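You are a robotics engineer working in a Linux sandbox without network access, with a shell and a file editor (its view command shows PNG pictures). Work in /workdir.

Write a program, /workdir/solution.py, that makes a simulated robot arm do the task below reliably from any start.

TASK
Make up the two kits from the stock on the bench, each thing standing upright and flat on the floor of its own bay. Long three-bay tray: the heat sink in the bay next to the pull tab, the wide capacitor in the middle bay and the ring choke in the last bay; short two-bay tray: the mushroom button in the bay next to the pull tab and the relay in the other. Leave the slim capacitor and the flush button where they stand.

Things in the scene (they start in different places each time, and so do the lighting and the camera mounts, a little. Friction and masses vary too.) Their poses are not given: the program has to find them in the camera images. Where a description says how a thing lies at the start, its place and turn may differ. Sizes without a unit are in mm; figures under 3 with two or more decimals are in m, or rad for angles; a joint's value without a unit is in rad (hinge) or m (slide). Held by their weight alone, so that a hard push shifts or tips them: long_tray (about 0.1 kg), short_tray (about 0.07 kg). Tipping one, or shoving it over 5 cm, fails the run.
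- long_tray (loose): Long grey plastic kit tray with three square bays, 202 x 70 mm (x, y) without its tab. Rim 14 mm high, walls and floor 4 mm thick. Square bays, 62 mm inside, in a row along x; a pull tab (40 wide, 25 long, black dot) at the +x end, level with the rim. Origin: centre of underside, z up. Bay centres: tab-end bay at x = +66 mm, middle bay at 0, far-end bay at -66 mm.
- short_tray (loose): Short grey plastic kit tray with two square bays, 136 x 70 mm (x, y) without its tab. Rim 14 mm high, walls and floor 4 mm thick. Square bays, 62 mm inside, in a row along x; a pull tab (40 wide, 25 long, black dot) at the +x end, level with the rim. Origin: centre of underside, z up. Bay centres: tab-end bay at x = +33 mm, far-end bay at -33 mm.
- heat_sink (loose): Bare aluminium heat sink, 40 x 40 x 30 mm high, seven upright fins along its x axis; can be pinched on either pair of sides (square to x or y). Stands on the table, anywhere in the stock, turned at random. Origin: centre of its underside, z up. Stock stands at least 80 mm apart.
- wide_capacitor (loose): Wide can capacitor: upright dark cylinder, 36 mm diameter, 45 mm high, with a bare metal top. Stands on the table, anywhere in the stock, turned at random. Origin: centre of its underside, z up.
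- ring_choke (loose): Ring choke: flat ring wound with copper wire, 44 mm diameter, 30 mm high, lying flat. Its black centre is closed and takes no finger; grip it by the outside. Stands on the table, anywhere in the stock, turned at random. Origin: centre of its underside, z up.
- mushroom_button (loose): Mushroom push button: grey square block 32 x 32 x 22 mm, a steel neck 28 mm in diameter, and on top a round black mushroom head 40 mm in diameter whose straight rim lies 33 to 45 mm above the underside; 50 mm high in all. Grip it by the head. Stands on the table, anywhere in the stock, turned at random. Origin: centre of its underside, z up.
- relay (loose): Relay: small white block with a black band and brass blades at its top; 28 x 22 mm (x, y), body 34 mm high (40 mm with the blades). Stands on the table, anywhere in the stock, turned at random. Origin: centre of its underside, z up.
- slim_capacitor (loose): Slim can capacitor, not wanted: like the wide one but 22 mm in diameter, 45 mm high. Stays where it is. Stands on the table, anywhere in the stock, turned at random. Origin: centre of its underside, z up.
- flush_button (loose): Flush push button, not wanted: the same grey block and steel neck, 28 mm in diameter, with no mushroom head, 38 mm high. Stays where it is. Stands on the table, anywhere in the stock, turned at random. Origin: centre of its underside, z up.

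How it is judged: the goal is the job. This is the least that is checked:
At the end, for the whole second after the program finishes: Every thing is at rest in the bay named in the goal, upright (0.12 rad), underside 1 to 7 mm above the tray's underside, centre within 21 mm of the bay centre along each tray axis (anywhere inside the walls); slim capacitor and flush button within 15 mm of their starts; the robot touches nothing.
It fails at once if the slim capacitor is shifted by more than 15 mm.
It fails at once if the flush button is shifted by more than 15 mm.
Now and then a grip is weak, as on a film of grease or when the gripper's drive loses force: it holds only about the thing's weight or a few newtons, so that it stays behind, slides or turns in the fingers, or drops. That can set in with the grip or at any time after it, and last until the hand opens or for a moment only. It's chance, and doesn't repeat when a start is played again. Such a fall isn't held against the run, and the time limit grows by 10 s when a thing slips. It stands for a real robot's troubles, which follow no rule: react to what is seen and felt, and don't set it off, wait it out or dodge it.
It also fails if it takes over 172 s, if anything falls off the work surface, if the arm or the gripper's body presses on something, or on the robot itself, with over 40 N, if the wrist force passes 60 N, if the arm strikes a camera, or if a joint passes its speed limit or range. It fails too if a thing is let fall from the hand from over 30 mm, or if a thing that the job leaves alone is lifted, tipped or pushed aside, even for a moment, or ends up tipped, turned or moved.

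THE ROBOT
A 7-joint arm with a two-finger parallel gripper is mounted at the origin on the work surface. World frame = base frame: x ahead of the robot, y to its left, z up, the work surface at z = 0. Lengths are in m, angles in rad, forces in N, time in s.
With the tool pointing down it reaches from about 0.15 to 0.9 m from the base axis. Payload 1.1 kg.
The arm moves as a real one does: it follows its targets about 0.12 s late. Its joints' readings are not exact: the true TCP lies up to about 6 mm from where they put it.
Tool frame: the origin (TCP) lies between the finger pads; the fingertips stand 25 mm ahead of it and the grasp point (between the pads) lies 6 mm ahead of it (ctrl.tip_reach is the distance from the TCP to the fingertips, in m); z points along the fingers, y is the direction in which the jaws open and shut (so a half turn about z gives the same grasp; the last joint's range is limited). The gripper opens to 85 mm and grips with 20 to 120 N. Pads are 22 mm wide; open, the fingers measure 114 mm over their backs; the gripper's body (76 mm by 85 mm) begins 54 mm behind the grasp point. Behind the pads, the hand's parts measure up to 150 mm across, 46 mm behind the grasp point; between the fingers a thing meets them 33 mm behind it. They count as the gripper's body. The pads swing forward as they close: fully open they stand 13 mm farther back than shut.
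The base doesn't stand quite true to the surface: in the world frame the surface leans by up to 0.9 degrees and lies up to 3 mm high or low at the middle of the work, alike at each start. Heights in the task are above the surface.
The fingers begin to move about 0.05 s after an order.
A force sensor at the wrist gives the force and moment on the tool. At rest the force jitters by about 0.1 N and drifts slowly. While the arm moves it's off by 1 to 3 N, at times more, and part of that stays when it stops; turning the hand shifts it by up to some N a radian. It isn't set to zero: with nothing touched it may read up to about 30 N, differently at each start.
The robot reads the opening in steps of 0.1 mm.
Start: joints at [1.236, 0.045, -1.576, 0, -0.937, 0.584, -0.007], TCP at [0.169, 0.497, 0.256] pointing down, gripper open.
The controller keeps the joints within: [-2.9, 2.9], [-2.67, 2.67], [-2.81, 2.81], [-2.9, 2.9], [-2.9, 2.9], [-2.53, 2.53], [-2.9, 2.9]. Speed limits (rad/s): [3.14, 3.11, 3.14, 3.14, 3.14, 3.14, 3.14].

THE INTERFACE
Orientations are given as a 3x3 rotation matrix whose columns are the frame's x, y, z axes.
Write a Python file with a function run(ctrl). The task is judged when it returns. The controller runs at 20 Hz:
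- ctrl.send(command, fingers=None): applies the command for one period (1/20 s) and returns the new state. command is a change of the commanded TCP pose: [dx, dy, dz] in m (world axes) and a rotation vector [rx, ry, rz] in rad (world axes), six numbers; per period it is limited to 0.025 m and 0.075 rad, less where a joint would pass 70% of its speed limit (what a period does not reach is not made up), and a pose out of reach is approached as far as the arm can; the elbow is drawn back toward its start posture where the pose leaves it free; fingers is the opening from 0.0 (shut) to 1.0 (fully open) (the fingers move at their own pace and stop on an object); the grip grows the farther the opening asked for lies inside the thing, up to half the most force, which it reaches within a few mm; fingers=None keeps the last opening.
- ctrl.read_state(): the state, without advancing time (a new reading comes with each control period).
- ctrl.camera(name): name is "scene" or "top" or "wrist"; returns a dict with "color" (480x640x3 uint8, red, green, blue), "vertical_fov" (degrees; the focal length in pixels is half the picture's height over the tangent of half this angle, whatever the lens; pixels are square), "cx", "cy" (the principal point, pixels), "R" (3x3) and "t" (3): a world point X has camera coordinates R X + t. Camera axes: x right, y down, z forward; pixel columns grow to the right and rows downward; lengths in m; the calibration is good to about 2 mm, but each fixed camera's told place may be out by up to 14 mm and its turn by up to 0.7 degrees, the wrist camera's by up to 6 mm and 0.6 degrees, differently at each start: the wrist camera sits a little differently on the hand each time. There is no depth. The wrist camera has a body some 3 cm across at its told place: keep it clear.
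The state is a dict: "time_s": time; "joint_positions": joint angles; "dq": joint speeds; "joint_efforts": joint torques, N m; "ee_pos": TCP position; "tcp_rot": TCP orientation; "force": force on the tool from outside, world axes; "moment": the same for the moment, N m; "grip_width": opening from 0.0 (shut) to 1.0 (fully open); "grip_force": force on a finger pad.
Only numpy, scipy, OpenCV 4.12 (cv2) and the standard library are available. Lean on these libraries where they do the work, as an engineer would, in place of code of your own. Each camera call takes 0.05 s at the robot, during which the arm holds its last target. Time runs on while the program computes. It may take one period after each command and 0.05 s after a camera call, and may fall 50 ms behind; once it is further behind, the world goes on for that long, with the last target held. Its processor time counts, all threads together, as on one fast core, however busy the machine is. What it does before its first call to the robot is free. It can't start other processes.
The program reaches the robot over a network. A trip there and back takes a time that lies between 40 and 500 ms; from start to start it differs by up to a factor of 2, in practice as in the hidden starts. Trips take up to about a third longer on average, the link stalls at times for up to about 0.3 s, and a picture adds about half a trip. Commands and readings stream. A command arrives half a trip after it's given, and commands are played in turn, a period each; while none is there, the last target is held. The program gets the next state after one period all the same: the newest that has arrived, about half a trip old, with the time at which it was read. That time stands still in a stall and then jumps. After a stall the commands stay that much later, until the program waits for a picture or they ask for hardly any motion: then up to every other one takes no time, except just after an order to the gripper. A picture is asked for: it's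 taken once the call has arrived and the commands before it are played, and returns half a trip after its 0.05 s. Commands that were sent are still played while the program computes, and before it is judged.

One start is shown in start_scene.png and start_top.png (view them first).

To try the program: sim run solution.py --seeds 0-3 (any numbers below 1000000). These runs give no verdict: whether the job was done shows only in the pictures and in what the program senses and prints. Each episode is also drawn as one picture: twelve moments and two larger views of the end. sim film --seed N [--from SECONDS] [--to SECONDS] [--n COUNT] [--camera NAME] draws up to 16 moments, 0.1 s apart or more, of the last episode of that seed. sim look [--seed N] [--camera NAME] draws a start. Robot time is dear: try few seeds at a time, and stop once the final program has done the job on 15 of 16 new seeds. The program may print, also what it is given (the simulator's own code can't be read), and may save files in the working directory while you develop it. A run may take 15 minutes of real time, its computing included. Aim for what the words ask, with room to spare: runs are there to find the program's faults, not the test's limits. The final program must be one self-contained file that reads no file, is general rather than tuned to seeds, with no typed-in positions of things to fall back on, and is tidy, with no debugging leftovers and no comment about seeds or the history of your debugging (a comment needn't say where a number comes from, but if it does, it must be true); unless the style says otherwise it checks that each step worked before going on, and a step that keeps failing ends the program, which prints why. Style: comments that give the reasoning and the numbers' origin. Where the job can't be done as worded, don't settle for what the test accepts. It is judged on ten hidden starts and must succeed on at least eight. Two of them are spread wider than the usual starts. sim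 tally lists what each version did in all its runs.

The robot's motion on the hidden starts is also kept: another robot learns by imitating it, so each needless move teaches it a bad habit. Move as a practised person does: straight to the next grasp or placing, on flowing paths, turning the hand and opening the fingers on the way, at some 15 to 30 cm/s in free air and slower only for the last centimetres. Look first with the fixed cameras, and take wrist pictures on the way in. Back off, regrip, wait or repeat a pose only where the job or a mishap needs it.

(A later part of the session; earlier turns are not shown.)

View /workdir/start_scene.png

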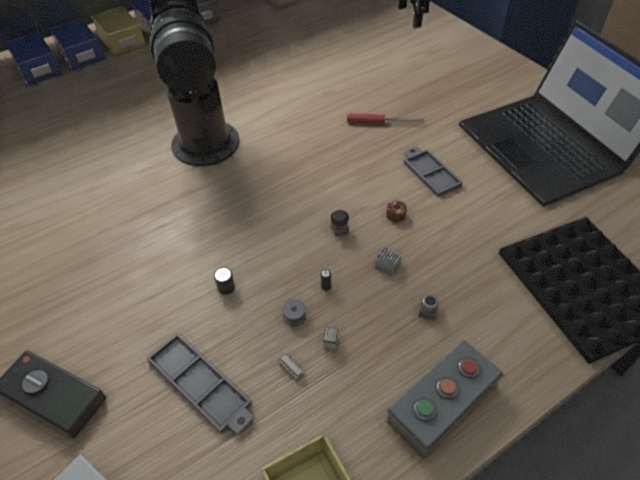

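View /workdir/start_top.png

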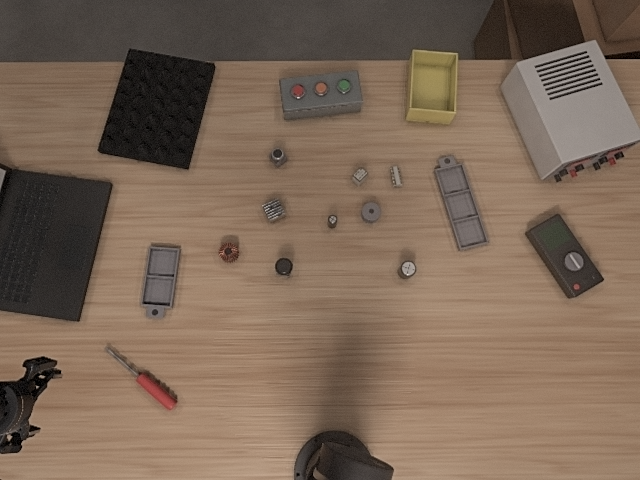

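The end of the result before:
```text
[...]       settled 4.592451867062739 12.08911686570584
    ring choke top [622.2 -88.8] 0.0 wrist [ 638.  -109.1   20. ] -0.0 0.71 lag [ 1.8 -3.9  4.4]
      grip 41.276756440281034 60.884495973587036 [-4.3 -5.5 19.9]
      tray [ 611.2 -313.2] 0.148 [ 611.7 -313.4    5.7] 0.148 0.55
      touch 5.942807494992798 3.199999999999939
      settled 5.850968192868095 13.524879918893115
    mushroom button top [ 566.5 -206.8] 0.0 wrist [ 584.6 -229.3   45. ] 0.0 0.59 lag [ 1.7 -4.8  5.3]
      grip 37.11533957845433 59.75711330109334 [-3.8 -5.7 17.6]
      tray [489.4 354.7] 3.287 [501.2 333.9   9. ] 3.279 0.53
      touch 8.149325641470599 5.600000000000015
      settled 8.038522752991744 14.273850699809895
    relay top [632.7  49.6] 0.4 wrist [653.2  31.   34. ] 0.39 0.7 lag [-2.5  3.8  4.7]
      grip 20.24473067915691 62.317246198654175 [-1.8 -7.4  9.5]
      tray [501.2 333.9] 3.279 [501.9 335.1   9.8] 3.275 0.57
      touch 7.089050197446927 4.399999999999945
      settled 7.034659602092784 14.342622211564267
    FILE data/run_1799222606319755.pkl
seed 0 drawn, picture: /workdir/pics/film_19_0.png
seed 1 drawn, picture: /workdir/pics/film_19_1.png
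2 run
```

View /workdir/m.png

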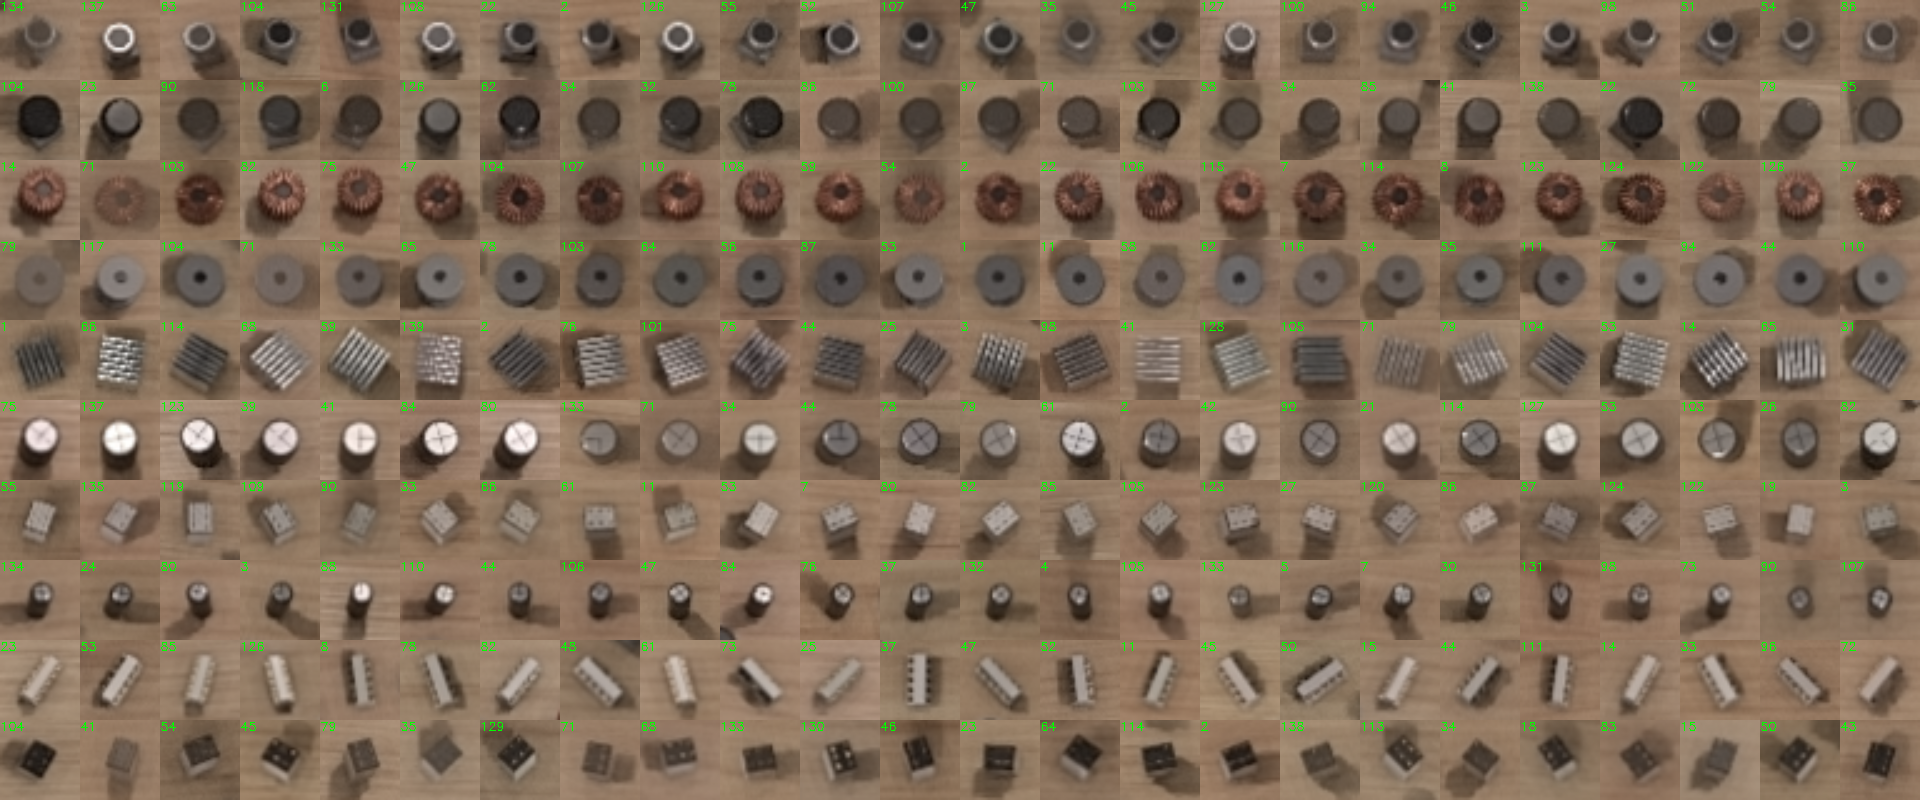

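```bash
cd /workdir; cat > show.py <<'E'
from common import *; import sys
ev=pickle.load(open(f'data/{sys.argv[1]}.pkl','rb'))
P=[e[2]['color'][...,::-1] for e in ev if e[0]=='cam' and e[1]=='wrist'][1:]
if len(sys.argv)>2: P=P[int(sys.argv[2]):int(sys.argv[3])]
grid([cv2.resize(p,(480,360)) for p in P],4,f'm_{sys.argv[1]}.png')
E
cat > trace.py <<'E'
from common import *; import sys
ev=pickle.load(open(f'data/{sys.argv[1]}.pkl','rb'));a,b=float(sys.argv[2]),float(sys.argv[3]);k=int(sys.argv[4]) if len(sys.argv)>4 else 1
np.set_printoptions(precision=1)
p=None;t=0
for i,e in enumerate(ev):
    if e[0]=='read' and p is None: p=e[1]['ee_pos'].copy()
    if e[0]=='send': p=p+e[1][:3]
    if e[0]=='cam':
        if a<=t<=b: print('CAM',e[1])
        continue
    s=e[-1];t=s['time_s']
    if a<=t<=b and (i%k==0 or e[0]=='read'): print(f"{t:.2f}",p*1e3,s['ee_pos']*1e3,s['force'],f"w {s['grip_width']*85:.1f} F {s['grip_force']:.1f}",'' if e[0]!='send' or e[2] is None else round(e[2]*85,1))
E
python3 show.py e1_0; python3 show.py e1_1; python3 trace.py e1_1 3.5 14 1
```

View /workdir/m_e1_0.png

View /workdir/m_e1_1.png

```text
3.52 [540.6 102.4 104.3] [539.3 103.3 105.8] [-1.5 -4.8 -3.1] w 59.9 F 0.0 
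3.57 [541.5 101.1 102.4] [539.6 103.3 106. ] [-1.3 -4.8 -3.3] w 59.9 F 0.0 
3.62 [542.9  98.9  99. ] [539.8 103.4 106.1] [-1.1 -4.7 -3.2] w 59.9 F 0.0 
3.67 [544.6  96.2  94. ] [540.  103.4 106.1] [-1.3 -4.7 -3.2] w 59.9 F 0.0 
3.72 [546.5  93.3  87.2] [540.1 103.4 106. ] [-1.3 -4.8 -3.1] w 59.9 F 0.0 
3.77 [548.2  90.5  78.5] [540.3 103.4 105.7] [-1.3 -4.4 -3.1] w 59.9 F 0.0 
3.82 [549.5  88.5  69.4] [540.7 102.8 104.9] [-1.2 -4.4 -2.9] w 59.9 F 0.0 
3.87 [550.2  87.4  61.8] [541.3 101.5 103.1] [-1.6 -4.5 -2.8] w 59.9 F 0.0 
3.92 [550.6  86.9  55.8] [542.6  99.5 100. ] [-2.4 -4.5 -2.9] w 59.9 F 0.0 
3.97 [550.8  86.6  51.5] [545.2  97.   95.5] [-1.9 -4.6 -3.5] w 59.9 F 0.0 
4.02 [550.9  86.4  48.5] [548.6  94.4  89.6] [-1.4 -4.7 -2.7] w 59.9 F 0.0 
4.07 [550.9  86.3  45.5] [551.3  91.9  82. ] [-0.5 -4.4 -2.3] w 59.9 F 0.0 
4.12 [550.9  86.3  42.6] [552.2  89.7  73.2] [-0.3 -5.3 -2.6] w 59.9 F 0.0 
4.17 [550.9  86.3  39.6] [551.8  88.   64.6] [-1.2 -5.1 -3.5] w 59.9 F 0.0 
4.22 [550.9  86.3  37.2] [551.   87.1  57.5] [-1.2 -5.4 -3.7] w 59.9 F 0.0 
4.27 [550.9  86.3  36.3] [550.5  86.6  52.3] [-1.  -5.2 -3.4] w 59.9 F 0.0 
4.32 [550.9  86.3  36.3] [550.5  86.5  48.7] [-1.  -5.1 -3.4] w 59.9 F 0.0 0.0
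4.37 [550.9  86.3  36.3] [550.9  86.6  46. ] [-1.1 -5.  -2.5] w 59.9 F 0.0 0.0
4.42 [550.9  86.3  36.3] [551.3  86.7  43.5] [-1.1 -5.1 -2.8] w 59.9 F 0.0 0.0
4.47 [550.9  86.3  36.3] [551.5  86.7  41.1] [-1.1 -4.9 -3.2] w 59.9 F 0.0 0.0
4.52 [550.9  86.3  36.3] [551.3  86.7  39. ] [-0.9 -4.9 -3.2] w 59.5 F 0.0 0.0
4.57 [550.9  86.3  36.3] [551.1  86.6  37.7] [-1.1 -4.9 -3.3] w 53.0 F 0.0 0.0
4.62 [550.9  86.3  36.3] [551.   86.6  37.2] [-1.3 -4.9 -3.2] w 45.7 F 0.0 0.0
4.67 [550.9  86.3  36.3] [551.2  86.6  37.5] [-8.9 -5.9 20.6] w 38.6 F 47.3 0.0
CAM wrist
5.00 [550.9  86.3  36.3] [551.7  86.7  37.3] [-1.4 -5.  -2.6] w 39.1 F 27.6 
5.05 [550.9  86.3  37.2] [551.7  86.7  37.2] [-1.4 -5.  -2.6] w 39.1 F 26.2 
5.10 [550.9  86.3  39.7] [551.7  86.7  37.2] [-1.4 -4.9 -2.7] w 39.1 F 26.0 
5.15 [550.9  86.3  43.9] [551.7  86.7  37.2] [-1.4 -5.  -2.5] w 39.1 F 26.0 
5.20 [550.9  86.3  49.9] [551.7  86.7  37.2] [-1.4 -4.9 -2.6] w 39.1 F 26.0 
5.25 [551.   86.1  57.5] [551.7  86.7  37.2] [-1.5 -5.  -2.6] w 39.1 F 26.0 
5.30 [551.2  85.4  66.7] [551.7  86.7  37.2] [-1.4 -5.  -2.6] w 39.1 F 26.0 
5.35 [551.8  83.5  77.3] [551.5  86.7  37.3] [-0.7 -5.  -2.5] w 39.1 F 26.0 
5.40 [552.8  80.2  87.3] [550.5  86.5  37.8] [-0.9 -5.1 -4.6] w 39.1 F 25.8 
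5.45 [554.2  75.7  95.4] [548.3  86.2  40.1] [-1.3 -5.  -5.1] w 39.1 F 25.8 
5.50 [556.   69.9 101.8] [546.8  86.   45.3] [-1.9 -5.2 -4.9] w 39.1 F 25.8 
5.55 [558.3  62.5 106.6] [547.1  85.7  53.3] [-1.  -4.9 -4.4] w 39.1 F 25.8 
5.60 [560.9  54.1 109.5] [548.5  85.   63.5] [-1.5 -3.9 -4.7] w 39.1 F 25.8 
5.65 [563.9  44.4 110.7] [550.6  83.3  74.8] [-0.7 -4.3 -4.3] w 39.1 F 25.8 
5.70 [567.4  33.3 110.6] [553.   80.4  85.8] [-1.7 -4.6 -3.6] w 39.1 F 25.8 
5.75 [571.3  20.6 110.4] [555.3  76.1  95. ] [-1.2 -3.1 -3.3] w 39.1 F 25.8 
5.80 [575.4   7.4 110.2] [557.5  70.5 102.1] [-1.2 -4.3 -3.2] w 39.1 F 25.8 
5.85 [579.5  -5.7 110.1] [559.8  63.4 107.3] [-1.5 -4.4 -3.1] w 39.1 F 25.8 
5.90 [583.6 -18.9 109.9] [562.4  55.1 110.6] [-2.2 -4.  -4.2] w 39.1 F 25.8 
5.95 [587.6 -32.  109.7] [565.6  45.4 113.4] [-2.3 -4.3 -3.8] w 39.1 F 25.8 
6.00 [591.7 -45.2 109.5] [568.9  34.4 115.1] [-2.2 -5.5 -2.8] w 39.1 F 25.8 
6.05 [595.8 -58.3 109.4] [572.2  22.2 115.6] [-0.9 -5.8 -2.5] w 39.1 F 25.8 
6.10 [599.9 -71.5 109.2] [575.3   9.3 115.4] [-1.8 -4.8 -3.6] w 39.1 F 25.8 
6.15 [603.9 -84.6 109. ] [578.9  -3.9 115. ] [-1.  -4.9 -3.8] w 39.1 F 25.8 
6.20 [608.  -97.8 108.8] [582.9 -17.1 114.7] [-1.8 -4.6 -3.4] w 39.1 F 25.8 
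6.25 [ 612.1 -110.9  108.6] [587.  -30.3 114.5] [-1.3 -4.7 -2.9] w 39.1 F 25.8 
6.30 [ 616.2 -124.1  108.5] [591.1 -43.5 114.3] [-0.9 -5.7 -4.3] w 39.1 F 25.8 
6.35 [ 620.2 -137.2  108.3] [595.1 -56.7 114.1] [-1.9 -5.6 -4.2] w 39.1 F 25.8 
6.40 [ 624.3 -150.4  108.1] [599.2 -69.8 114. ] [-1.1 -4.6 -3.2] w 39.1 F 25.8 
6.45 [ 628.4 -163.5  107.9] [603.3 -82.9 113.9] [-0.7 -5.9 -4.4] w 39.1 F 25.8 
6.50 [ 632.5 -176.7  107.7] [607.3 -96.1 113.7] [-1.  -6.4 -4.3] w 39.1 F 25.8 
6.55 [ 636.5 -189.8  107.6] [ 611.4 -109.2  113.6] [-1.5 -4.9 -3. ] w 39.1 F 25.8 
6.60 [ 640.6 -203.   107.4] [ 615.5 -122.4  113.4] [-1.4 -5.9 -4.3] w 39.1 F 25.8 
6.65 [ 644.7 -216.1  107.2] [ 619.5 -135.5  113.3] [-1.2 -6.9 -3.7] w 39.1 F 25.8 
6.70 [ 648.8 -229.2  107. ] [ 623.6 -148.6  113.1] [-2.4 -7.9 -3. ] w 39.1 F 25.8 
6.75 [ 652.5 -241.4  106.9] [ 627.7 -161.8  113. ] [-0.6 -6.3 -3.3] w 39.1 F 25.8 
6.80 [ 655.8 -251.9  106.7] [ 631.7 -174.9  112.9] [-1.7 -5.7 -5. ] w 39.1 F 25.8 
6.85 [ 658.5 -260.8  106.6] [ 635.8 -188.   112.7] [-1.  -5.8 -4.4] w 39.1 F 25.8 
6.90 [ 660.8 -268.   106.5] [ 639.9 -201.2  112.6] [-0.8 -6.5 -4.2] w 39.1 F 25.8 
6.95 [ 662.5 -273.7  106.4] [ 644.  -214.3  112.5] [-2.2 -6.2 -3.3] w 39.1 F 25.8 
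7.00 [ 663.8 -277.7  106.4] [ 648.  -227.1  112.3] [-1.  -7.  -3.8] w 39.1 F 25.8 
7.05 [ 664.5 -280.1  106.3] [ 651.7 -239.2  112.1] [ 0.1 -6.9 -4. ] w 39.1 F 25.8 
7.10 [ 664.8 -281.   106.3] [ 654.9 -249.9  111.9] [-0.9 -6.7 -3.3] w 39.1 F 25.8 
CAM wrist
7.43 [ 664.8 -281.   106.3] [ 664.5 -280.7  110.6] [-0.4 -6.9 -3.4] w 39.1 F 25.8 
7.48 [ 665.  -281.3  105.5] [ 664.5 -280.7  110. ] [-0.6 -6.8 -3.5] w 39.1 F 25.8 
7.53 [ 665.4 -282.1  103.3] [ 664.5 -280.7  109.5] [-0.7 -6.7 -3.7] w 39.1 F 25.8 
7.58 [ 666.2 -283.6   99.6] [ 664.5 -280.7  108.9] [-0.7 -6.7 -3.6] w 39.1 F 25.8 
7.63 [ 667.3 -285.7   94.3] [ 664.5 -280.7  108.5] [-0.6 -6.6 -3.6] w 39.1 F 25.8 
7.68 [ 668.6 -288.4   87.6] [ 664.5 -280.7  108. ] [-0.5 -6.9 -3.5] w 39.1 F 25.8 
7.73 [ 670.3 -291.5   79.7] [ 664.7 -280.8  107.5] [-0.6 -6.7 -3.1] w 39.1 F 25.8 
7.78 [ 671.6 -294.1   72.9] [ 665.1 -280.9  106.5] [-0.6 -7.  -2.8] w 39.1 F 25.8 
7.83 [ 672.7 -296.2   67.7] [ 665.7 -281.4  104.5] [-0.9 -6.1 -2.5] w 39.1 F 25.8 
7.88 [ 673.5 -297.7   63.9] [ 666.3 -282.5  101. ] [-0.7 -6.1 -3.1] w 39.1 F 25.8 
7.93 [ 674.1 -298.8   61.2] [ 667.5 -284.5   95.8] [-0.7 -6.8 -2.5] w 39.1 F 25.8 
7.98 [ 674.6 -299.8   58.6] [ 669.  -287.2   89. ] [-0.6 -6.5 -2.5] w 39.1 F 25.8 
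8.03 [ 675.1 -300.8   55.9] [ 670.2 -290.1   81.4] [-0.8 -6.1 -3.7] w 39.1 F 25.8 
8.08 [ 675.7 -301.9   53.3] [ 671.  -292.7   73.9] [-0.7 -6.7 -3.8] w 39.1 F 25.8 
8.13 [ 676.1 -302.7   51.1] [ 671.5 -294.8   67.7] [-0.2 -6.8 -4.3] w 39.1 F 25.8 
8.18 [ 676.3 -303.1   50.3] [ 672.1 -296.5   63.2] [-0.5 -6.8 -4.4] w 39.1 F 25.8 
8.23 [ 676.3 -303.1   50.3] [ 672.9 -297.9   60.2] [-0.7 -6.4 -4.3] w 39.1 F 25.8 
8.28 [ 676.3 -303.1   50.3] [ 673.9 -299.1   58.1] [-0.9 -6.5 -3.4] w 39.1 F 25.8 
8.33 [ 676.3 -303.1   50.3] [ 674.9 -300.3   56.2] [-0.6 -6.8 -3.5] w 39.1 F 25.8 
8.38 [ 676.3 -303.1   50.3] [ 675.7 -301.4   54.3] [-0.5 -6.9 -3.2] w 39.1 F 25.8 
8.43 [ 676.3 -303.1   50.3] [ 676.1 -302.1   52.6] [-0.3 -6.7 -3.9] w 39.1 F 25.8 
8.48 [ 676.3 -303.1   50.3] [ 676.2 -302.4   51.5] [-0.4 -6.6 -4.1] w 39.1 F 25.8 
8.53 [ 676.3 -303.1   50.3] [ 676.2 -302.5   51. ] [-0.6 -6.7 -3.7] w 39.1 F 25.8 
8.58 [ 676.3 -303.1   50.3] [ 676.3 -302.6   51. ] [-0.5 -6.5 -3.6] w 39.1 F 25.8 
8.63 [ 676.3 -303.1   50.3] [ 676.5 -302.6   51.1] [-0.6 -6.5 -3.5] w 39.1 F 25.8 
8.68 [ 676.3 -303.1   50.3] [ 676.5 -302.7   51.2] [-0.6 -6.6 -3.6] w 39.1 F 25.8 
8.73 [ 676.3 -303.1   50. ] [ 676.6 -302.7   51.2] [-0.5 -6.6 -3.6] w 39.1 F 25.8 
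8.78 [ 676.3 -303.1   49.7] [ 676.6 -302.7   51.2] [-0.6 -6.6 -3.6] w 39.1 F 25.8 
8.83 [ 676.3 -303.1   49.4] [ 676.6 -302.7   51.2] [-0.6 -6.6 -3.5] w 39.1 F 25.8 
8.88 [ 676.3 -303.1   49.1] [ 676.6 -302.7   51.2] [-0.6 -6.6 -3.5] w 39.1 F 25.8 
8.93 [ 676.3 -303.1   48.8] [ 676.6 -302.7   51.2] [-0.7 -6.6 -3.6] w 39.1 F 25.8 
8.98 [ 676.3 -303.1   48.5] [ 676.7 -302.8   51.2] [-0.6 -6.6 -3.6] w 39.1 F 25.8 
9.03 [ 676.3 -303.1   48.2] [ 676.8 -302.8   51.2] [-0.5 -6.7 -3.6] w 39.1 F 25.8 
9.08 [ 676.3 -303.1   47.9] [ 676.8 -302.8   51.1] [-0.5 -6.7 -3.6] w 39.1 F 25.8 
9.13 [ 676.3 -303.1   47.6] [ 676.8 -302.8   50.8] [-0.6 -6.7 -3.5] w 39.1 F 25.8 
9.18 [ 676.3 -303.1   47.3] [ 676.8 -302.8   50.4] [-0.4 -6.7 -3.4] w 39.1 F 25.8 
9.23 [ 676.3 -303.1   47. ] [ 676.8 -302.8   50.1] [-0.4 -6.6 -3.4] w 39.1 F 25.8 
9.28 [ 676.3 -303.1   46.7] [ 676.8 -302.8   49.7] [-0.4 -6.6 -3.5] w 39.1 F 25.8 
9.33 [ 676.3 -303.1   46.4] [ 676.8 -302.8   49.4] [-0.5 -6.6 -3.5] w 39.1 F 25.8 
9.38 [ 676.3 -303.1   46.1] [ 676.8 -302.8   49.2] [-0.8 -6.6 -3.6] w 39.1 F 25.8 
9.43 [ 676.3 -303.1   45.8] [ 677.  -302.9   48.9] [-0.5 -6.6 -3.5] w 39.1 F 25.8 
9.48 [ 676.3 -303.1   45.5] [ 677.1 -302.9   48.7] [-0.5 -6.6 -3.5] w 39.1 F 25.8 
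9.53 [ 676.3 -303.1   45.2] [ 677.2 -303.    48.5] [-0.6 -6.6 -3.6] w 39.1 F 25.8 
9.58 [ 676.3 -303.1   44.9] [ 677.2 -303.    48.2] [-0.5 -6.5 -3.4] w 39.1 F 25.8 
9.63 [ 676.3 -303.1   44.6] [ 677.3 -303.    48. ] [-0.5 -6.6 -3.5] w 39.1 F 25.8 
9.68 [ 676.3 -303.1   44.3] [ 677.4 -303.1   47.8] [-0.4 -6.7 -3.5] w 39.1 F 25.8 
9.73 [ 676.3 -303.1   44. ] [ 677.4 -303.1   47.5] [-0.4 -6.6 -3.4] w 39.1 F 25.8 
9.78 [ 676.3 -303.1   43.7] [ 677.5 -303.1   47.3] [-0.5 -6.7 -3.3] w 39.1 F 25.8 
9.83 [ 676.3 -303.1   43.4] [ 677.6 -303.1   47.1] [-0.5 -6.7 -3.4] w 39.1 F 25.8 
9.88 [ 676.3 -303.1   43.1] [ 677.6 -303.2   46.8] [-0.6 -6.7 -3.4] w 39.1 F 25.8 
9.93 [ 676.3 -303.1   42.8] [ 677.6 -303.2   46.5] [-0.4 -6.6 -3.5] w 39.1 F 25.8 
9.98 [ 676.3 -303.1   42.5] [ 677.4 -303.1   46. ] [-0.5 -6.6 -3.6] w 39.1 F 25.8 
10.03 [ 676.3 -303.1   42.2] [ 677.2 -303.    45.5] [-0.5 -6.8 -3.6] w 39.1 F 25.8 
10.08 [ 676.3 -303.1   41.9] [ 677.  -302.9   44.9] [-0.2 -6.8 -3.5] w 39.1 F 25.8 
10.13 [ 676.3 -303.1   41.6] [ 676.8 -302.8   44.5] [-0.4 -6.8 -3.4] w 39.1 F 25.8 
10.18 [ 676.3 -303.1   41.3] [ 676.7 -302.8   44.1] [-0.3 -6.6 -3.3] w 39.1 F 25.8 
10.23 [ 676.3 -303.1   41. ] [ 676.7 -302.7   43.7] [-0.3 -6.8 -3.3] w 39.1 F 25.8 
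10.28 [ 676.3 -303.1   40.7] [ 676.6 -302.7   43.4] [-0.2 -6.9 -3.5] w 39.1 F 25.8 
10.33 [ 676.3 -303.1   40.4] [ 676.6 -302.7   43. ] [-0.3 -6.8 -3.6] w 39.1 F 25.8 
10.38 [ 676.3 -303.1   40.1] [ 676.6 -302.7   42.7] [-0.3 -6.8 -3.5] w 39.1 F 25.8 
10.43 [ 676.3 -303.1   39.8] [ 676.5 -302.7   42.4] [-0.3 -6.7 -3.3] w 39.1 F 25.8 
10.48 [ 676.3 -303.1   39.5] [ 676.5 -302.7   42.1] [-0.2 -6.7 -3.4] w 39.1 F 25.8 
10.53 [ 676.3 -303.1   39.2] [ 676.5 -302.7   41.8] [-0.3 -6.7 -3.6] w 39.1 F 25.8 
10.58 [ 676.3 -303.1   38.9] [ 676.5 -302.7   41.4] [-0.3 -6.6 -3.6] w 39.1 F 25.8 
10.63 [ 676.3 -303.1   38.6] [ 676.5 -302.7   41.1] [-0.3 -6.7 -3.7] w 39.1 F 25.8 
10.68 [ 676.3 -303.1   38.3] [ 676.5 -302.7   40.8] [-0.4 -6.8 -3.5] w 39.1 F 25.8 
10.73 [ 676.3 -303.1   38. ] [ 676.5 -302.7   40.5] [-0.4 -6.8 -3.6] w 39.1 F 25.8 
10.78 [ 676.3 -303.1   37.7] [ 676.5 -302.7   40.2] [-0.3 -6.5 -3.6] w 39.1 F 25.8 
10.83 [ 676.3 -303.1   37.4] [ 676.5 -302.7   39.9] [-0.4 -6.6 -3.5] w 39.1 F 25.8 
10.88 [ 676.3 -303.1   37.1] [ 676.5 -302.7   39.6] [-0.2 -6.7 -3.5] w 39.1 F 25.8 
10.93 [ 676.3 -303.1   36.8] [ 676.5 -302.7   39.3] [-0.3 -6.7 -3.5] w 39.1 F 25.8 
10.98 [ 676.3 -303.1   36.5] [ 676.5 -302.7   39. ] [-0.2 -6.8 -2.8] w 39.1 F 25.9 
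11.03 [ 676.3 -303.1   36.2] [ 676.6 -302.7   38.9] [-0.2 -6.5 -2.4] w 39.1 F 25.9 
11.08 [ 676.3 -303.1   35.9] [ 676.7 -302.8   38.7] [-0.5 -6.7 -1.1] w 39.1 F 26.1 
11.13 [ 676.3 -303.1   35.6] [ 676.8 -302.8   38.6] [-0.7 -6.9 -0.6] w 39.1 F 26.2 
11.18 [ 676.3 -303.1   35.3] [ 676.8 -302.8   38.5] [-0.6 -6.5 -0.3] w 39.1 F 26.3 
11.23 [ 676.3 -303.1   35.3] [ 676.8 -302.9   38.3] [-0.6 -6.2 -0.2] w 39.1 F 26.5 
11.28 [ 676.3 -303.1   35.3] [ 676.8 -302.9   37.9] [-0.4 -6.2 -0.2] w 39.1 F 26.9 
11.33 [ 676.3 -303.1   35.3] [ 676.8 -302.9   37.5] [-0.4 -6.2 -0.2] w 39.1 F 27.3 
11.38 [ 676.3 -303.1   35.3] [ 676.8 -302.9   37.1] [-0.2 -6.5 -0.1] w 39.1 F 27.7 
11.43 [ 676.3 -303.1   35.3] [ 676.8 -302.8   36.7] [-0.4 -6.7 -0.3] w 39.1 F 28.1 
11.48 [ 676.3 -303.1   35.3] [ 676.7 -302.8   36.4] [-0.1 -6.9 -0.2] w 39.1 F 28.4 
11.53 [ 676.3 -303.1   35.3] [ 676.7 -302.8   36.2] [-0.1 -7.1 -0.2] w 39.1 F 28.6 
11.58 [ 676.3 -303.1   35.3] [ 676.7 -302.8   36.2] [-0.  -7.  -0.1] w 39.1 F 28.7 
11.63 [ 676.3 -303.1   35.3] [ 676.7 -302.8   36.2] [-0.1 -7.  -0.1] w 39.1 F 28.7 
11.68 [ 676.3 -303.1   35.3] [ 676.7 -302.8   36.2] [-0.1 -7.1 -0.2] w 39.1 F 28.7 
11.73 [ 676.3 -303.1   35.3] [ 676.7 -302.8   36.2] [-0.  -7.  -0.6] w 39.1 F 27.5 54.0
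11.78 [ 676.3 -303.1   35.3] [ 676.7 -302.8   36.1] [ 0.  -6.9 -0.7] w 39.3 F 26.2 54.0
11.83 [ 676.3 -303.1   35.3] [ 676.7 -302.8   36.2] [-0.  -6.9 -0.8] w 39.3 F 26.0 54.0
11.88 [ 676.3 -303.1   35.3] [ 676.7 -302.8   36.2] [-0.  -6.8 -0.8] w 39.3 F 26.0 54.0
11.93 [ 676.3 -303.1   35.3] [ 676.7 -302.8   36.1] [ 0.  -6.9 -2.4] w 39.7 F 7.8 54.0
11.98 [ 676.3 -303.1   35.3] [ 676.4 -302.7   35.8] [-0.1 -7.  -2.8] w 46.3 F 0.0 54.0
12.03 [ 676.3 -303.1   35.3] [ 676.2 -302.6   35.4] [-0.2 -6.9 -2.8] w 53.1 F 0.0 54.0
12.08 [ 676.3 -303.1   35.3] [ 676.1 -302.6   35.2] [-0.2 -6.9 -3.1] w 54.0 F 0.0 54.0
CAM wrist
12.42 [ 676.3 -303.1   35.3] [ 676.1 -302.5   35.1] [-0.3 -6.9 -2.8] w 54.0 F 0.0 
12.47 [ 676.3 -303.1   36.2] [ 676.1 -302.5   35.1] [-0.3 -6.8 -2.8] w 54.0 F 0.0 56.0
12.52 [ 676.3 -303.1   38.7] [ 676.2 -302.6   35.1] [-0.4 -6.7 -2.8] w 54.0 F 0.0 56.0
12.57 [ 676.3 -303.1   43. ] [ 676.2 -302.6   35.1] [-0.3 -6.8 -2.8] w 54.0 F 0.0 56.0
12.62 [ 676.3 -303.1   48.9] [ 676.2 -302.6   35.1] [-0.3 -6.8 -2.8] w 54.0 F 0.0 56.0
12.67 [ 676.3 -303.1   56.5] [ 676.1 -302.6   35.1] [-0.3 -6.8 -2.7] w 54.5 F 0.0 56.0
12.72 [ 676.3 -302.9   65.8] [ 676.2 -302.6   35.1] [-0.4 -6.8 -2.7] w 56.0 F 0.0 56.0
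12.77 [ 676.  -302.1   76.8] [ 675.9 -302.5   35.1] [-0.4 -7.  -2.6] w 56.0 F 0.0 56.0
12.82 [ 675.4 -300.    88.4] [ 675.2 -302.2   35.5] [ 0.1 -6.9 -3.6] w 56.0 F 0.0 56.0
12.87 [ 674.4 -296.6   98.1] [ 674.  -301.6   38. ] [-0.2 -6.7 -4.4] w 56.0 F 0.0 56.0
12.92 [ 673.1 -292.   105.9] [ 673.4 -301.3   43.6] [-0.1 -6.5 -3.6] w 56.0 F 0.0 56.0
12.97 [ 671.3 -285.9  111.9] [ 673.8 -301.5   52. ] [-0.4 -6.5 -3.4] w 56.0 F 0.0 56.0
13.02 [ 669.2 -278.5  115.8] [ 674.4 -301.8   62.6] [-0.7 -7.3 -3.4] w 56.0 F 0.0 56.0
13.07 [ 666.8 -270.2  117.7] [ 674.7 -301.9   74.6] [-0.4 -7.  -3.1] w 56.0 F 0.0 56.0
13.12 [ 664.  -260.6  117.8] [ 674.7 -301.1   86.8] [-0.5 -6.4 -2.1] w 56.0 F 0.0 56.0
13.17 [ 660.8 -249.4  117.2] [ 674.4 -298.8   97.8] [-0.8 -6.5 -1.9] w 56.0 F 0.0 56.0
13.22 [ 657.1 -236.7  116.5] [ 674.5 -295.1  107.8] [ 0.6 -7.6 -1.4] w 56.0 F 0.0 56.0
13.27 [ 653.4 -223.8  115.8] [ 674.4 -289.9  115.8] [ 0.8 -6.7 -1.8] w 56.0 F 0.0 56.0
13.32 [ 649.6 -210.9  115.2] [ 672.4 -282.8  120.9] [ 0.7 -6.5 -2.2] w 56.0 F 0.0 56.0
13.37 [ 645.9 -198.   114.5] [ 669.5 -274.2  123.3] [-0.6 -6.6 -1.9] w 56.0 F 0.0 56.0
13.42 [ 642.2 -185.   113.8] [ 666.6 -264.4  123.7] [-0.8 -7.8 -3.1] w 56.0 F 0.0 56.0
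13.47 [ 638.4 -172.1  113.1] [ 663.3 -253.3  123.1] [-1.1 -8.1 -2.6] w 56.0 F 0.0 56.0
13.52 [ 634.7 -159.2  112.4] [ 659.6 -240.9  122.2] [-0.8 -7.1 -3.4] w 56.0 F 0.0 56.0
13.57 [ 631.  -146.3  111.8] [ 655.7 -228.1  121.3] [-1.  -7.  -2.3] w 56.0 F 0.0 56.0
13.62 [ 627.2 -133.4  111.1] [ 652.  -215.   120.6] [-1.3 -6.9 -3.1] w 56.0 F 0.0 56.0
13.67 [ 623.5 -120.4  110.4] [ 648.4 -201.9  119.9] [-0.1 -6.2 -3.3] w 56.0 F 0.0 56.0
13.72 [ 619.7 -107.5  109.7] [ 644.8 -188.9  119.3] [-1.4 -6.6 -3.6] w 56.0 F 0.0 56.0
13.77 [616.  -94.6 109. ] [ 641.1 -175.9  118.6] [-0.3 -6.5 -2.9] w 56.0 F 0.0 56.0
13.82 [612.3 -81.7 108.4] [ 637.5 -162.9  117.9] [-0.2 -7.4 -4. ] w 56.0 F 0.0 56.0
13.87 [608.5 -68.8 107.7] [ 633.8 -149.9  117.3] [-0.6 -6.3 -3.3] w 56.0 F 0.0 56.0
13.92 [605.1 -56.8 107. ] [ 630.1 -137.   116.6] [-1.5 -6.1 -2.6] w 56.0 F 0.0 56.0
13.97 [602.1 -46.5 106.5] [ 626.5 -124.   115.9] [-1.4 -5.2 -3. ] w 56.0 F 0.0 56.0
```

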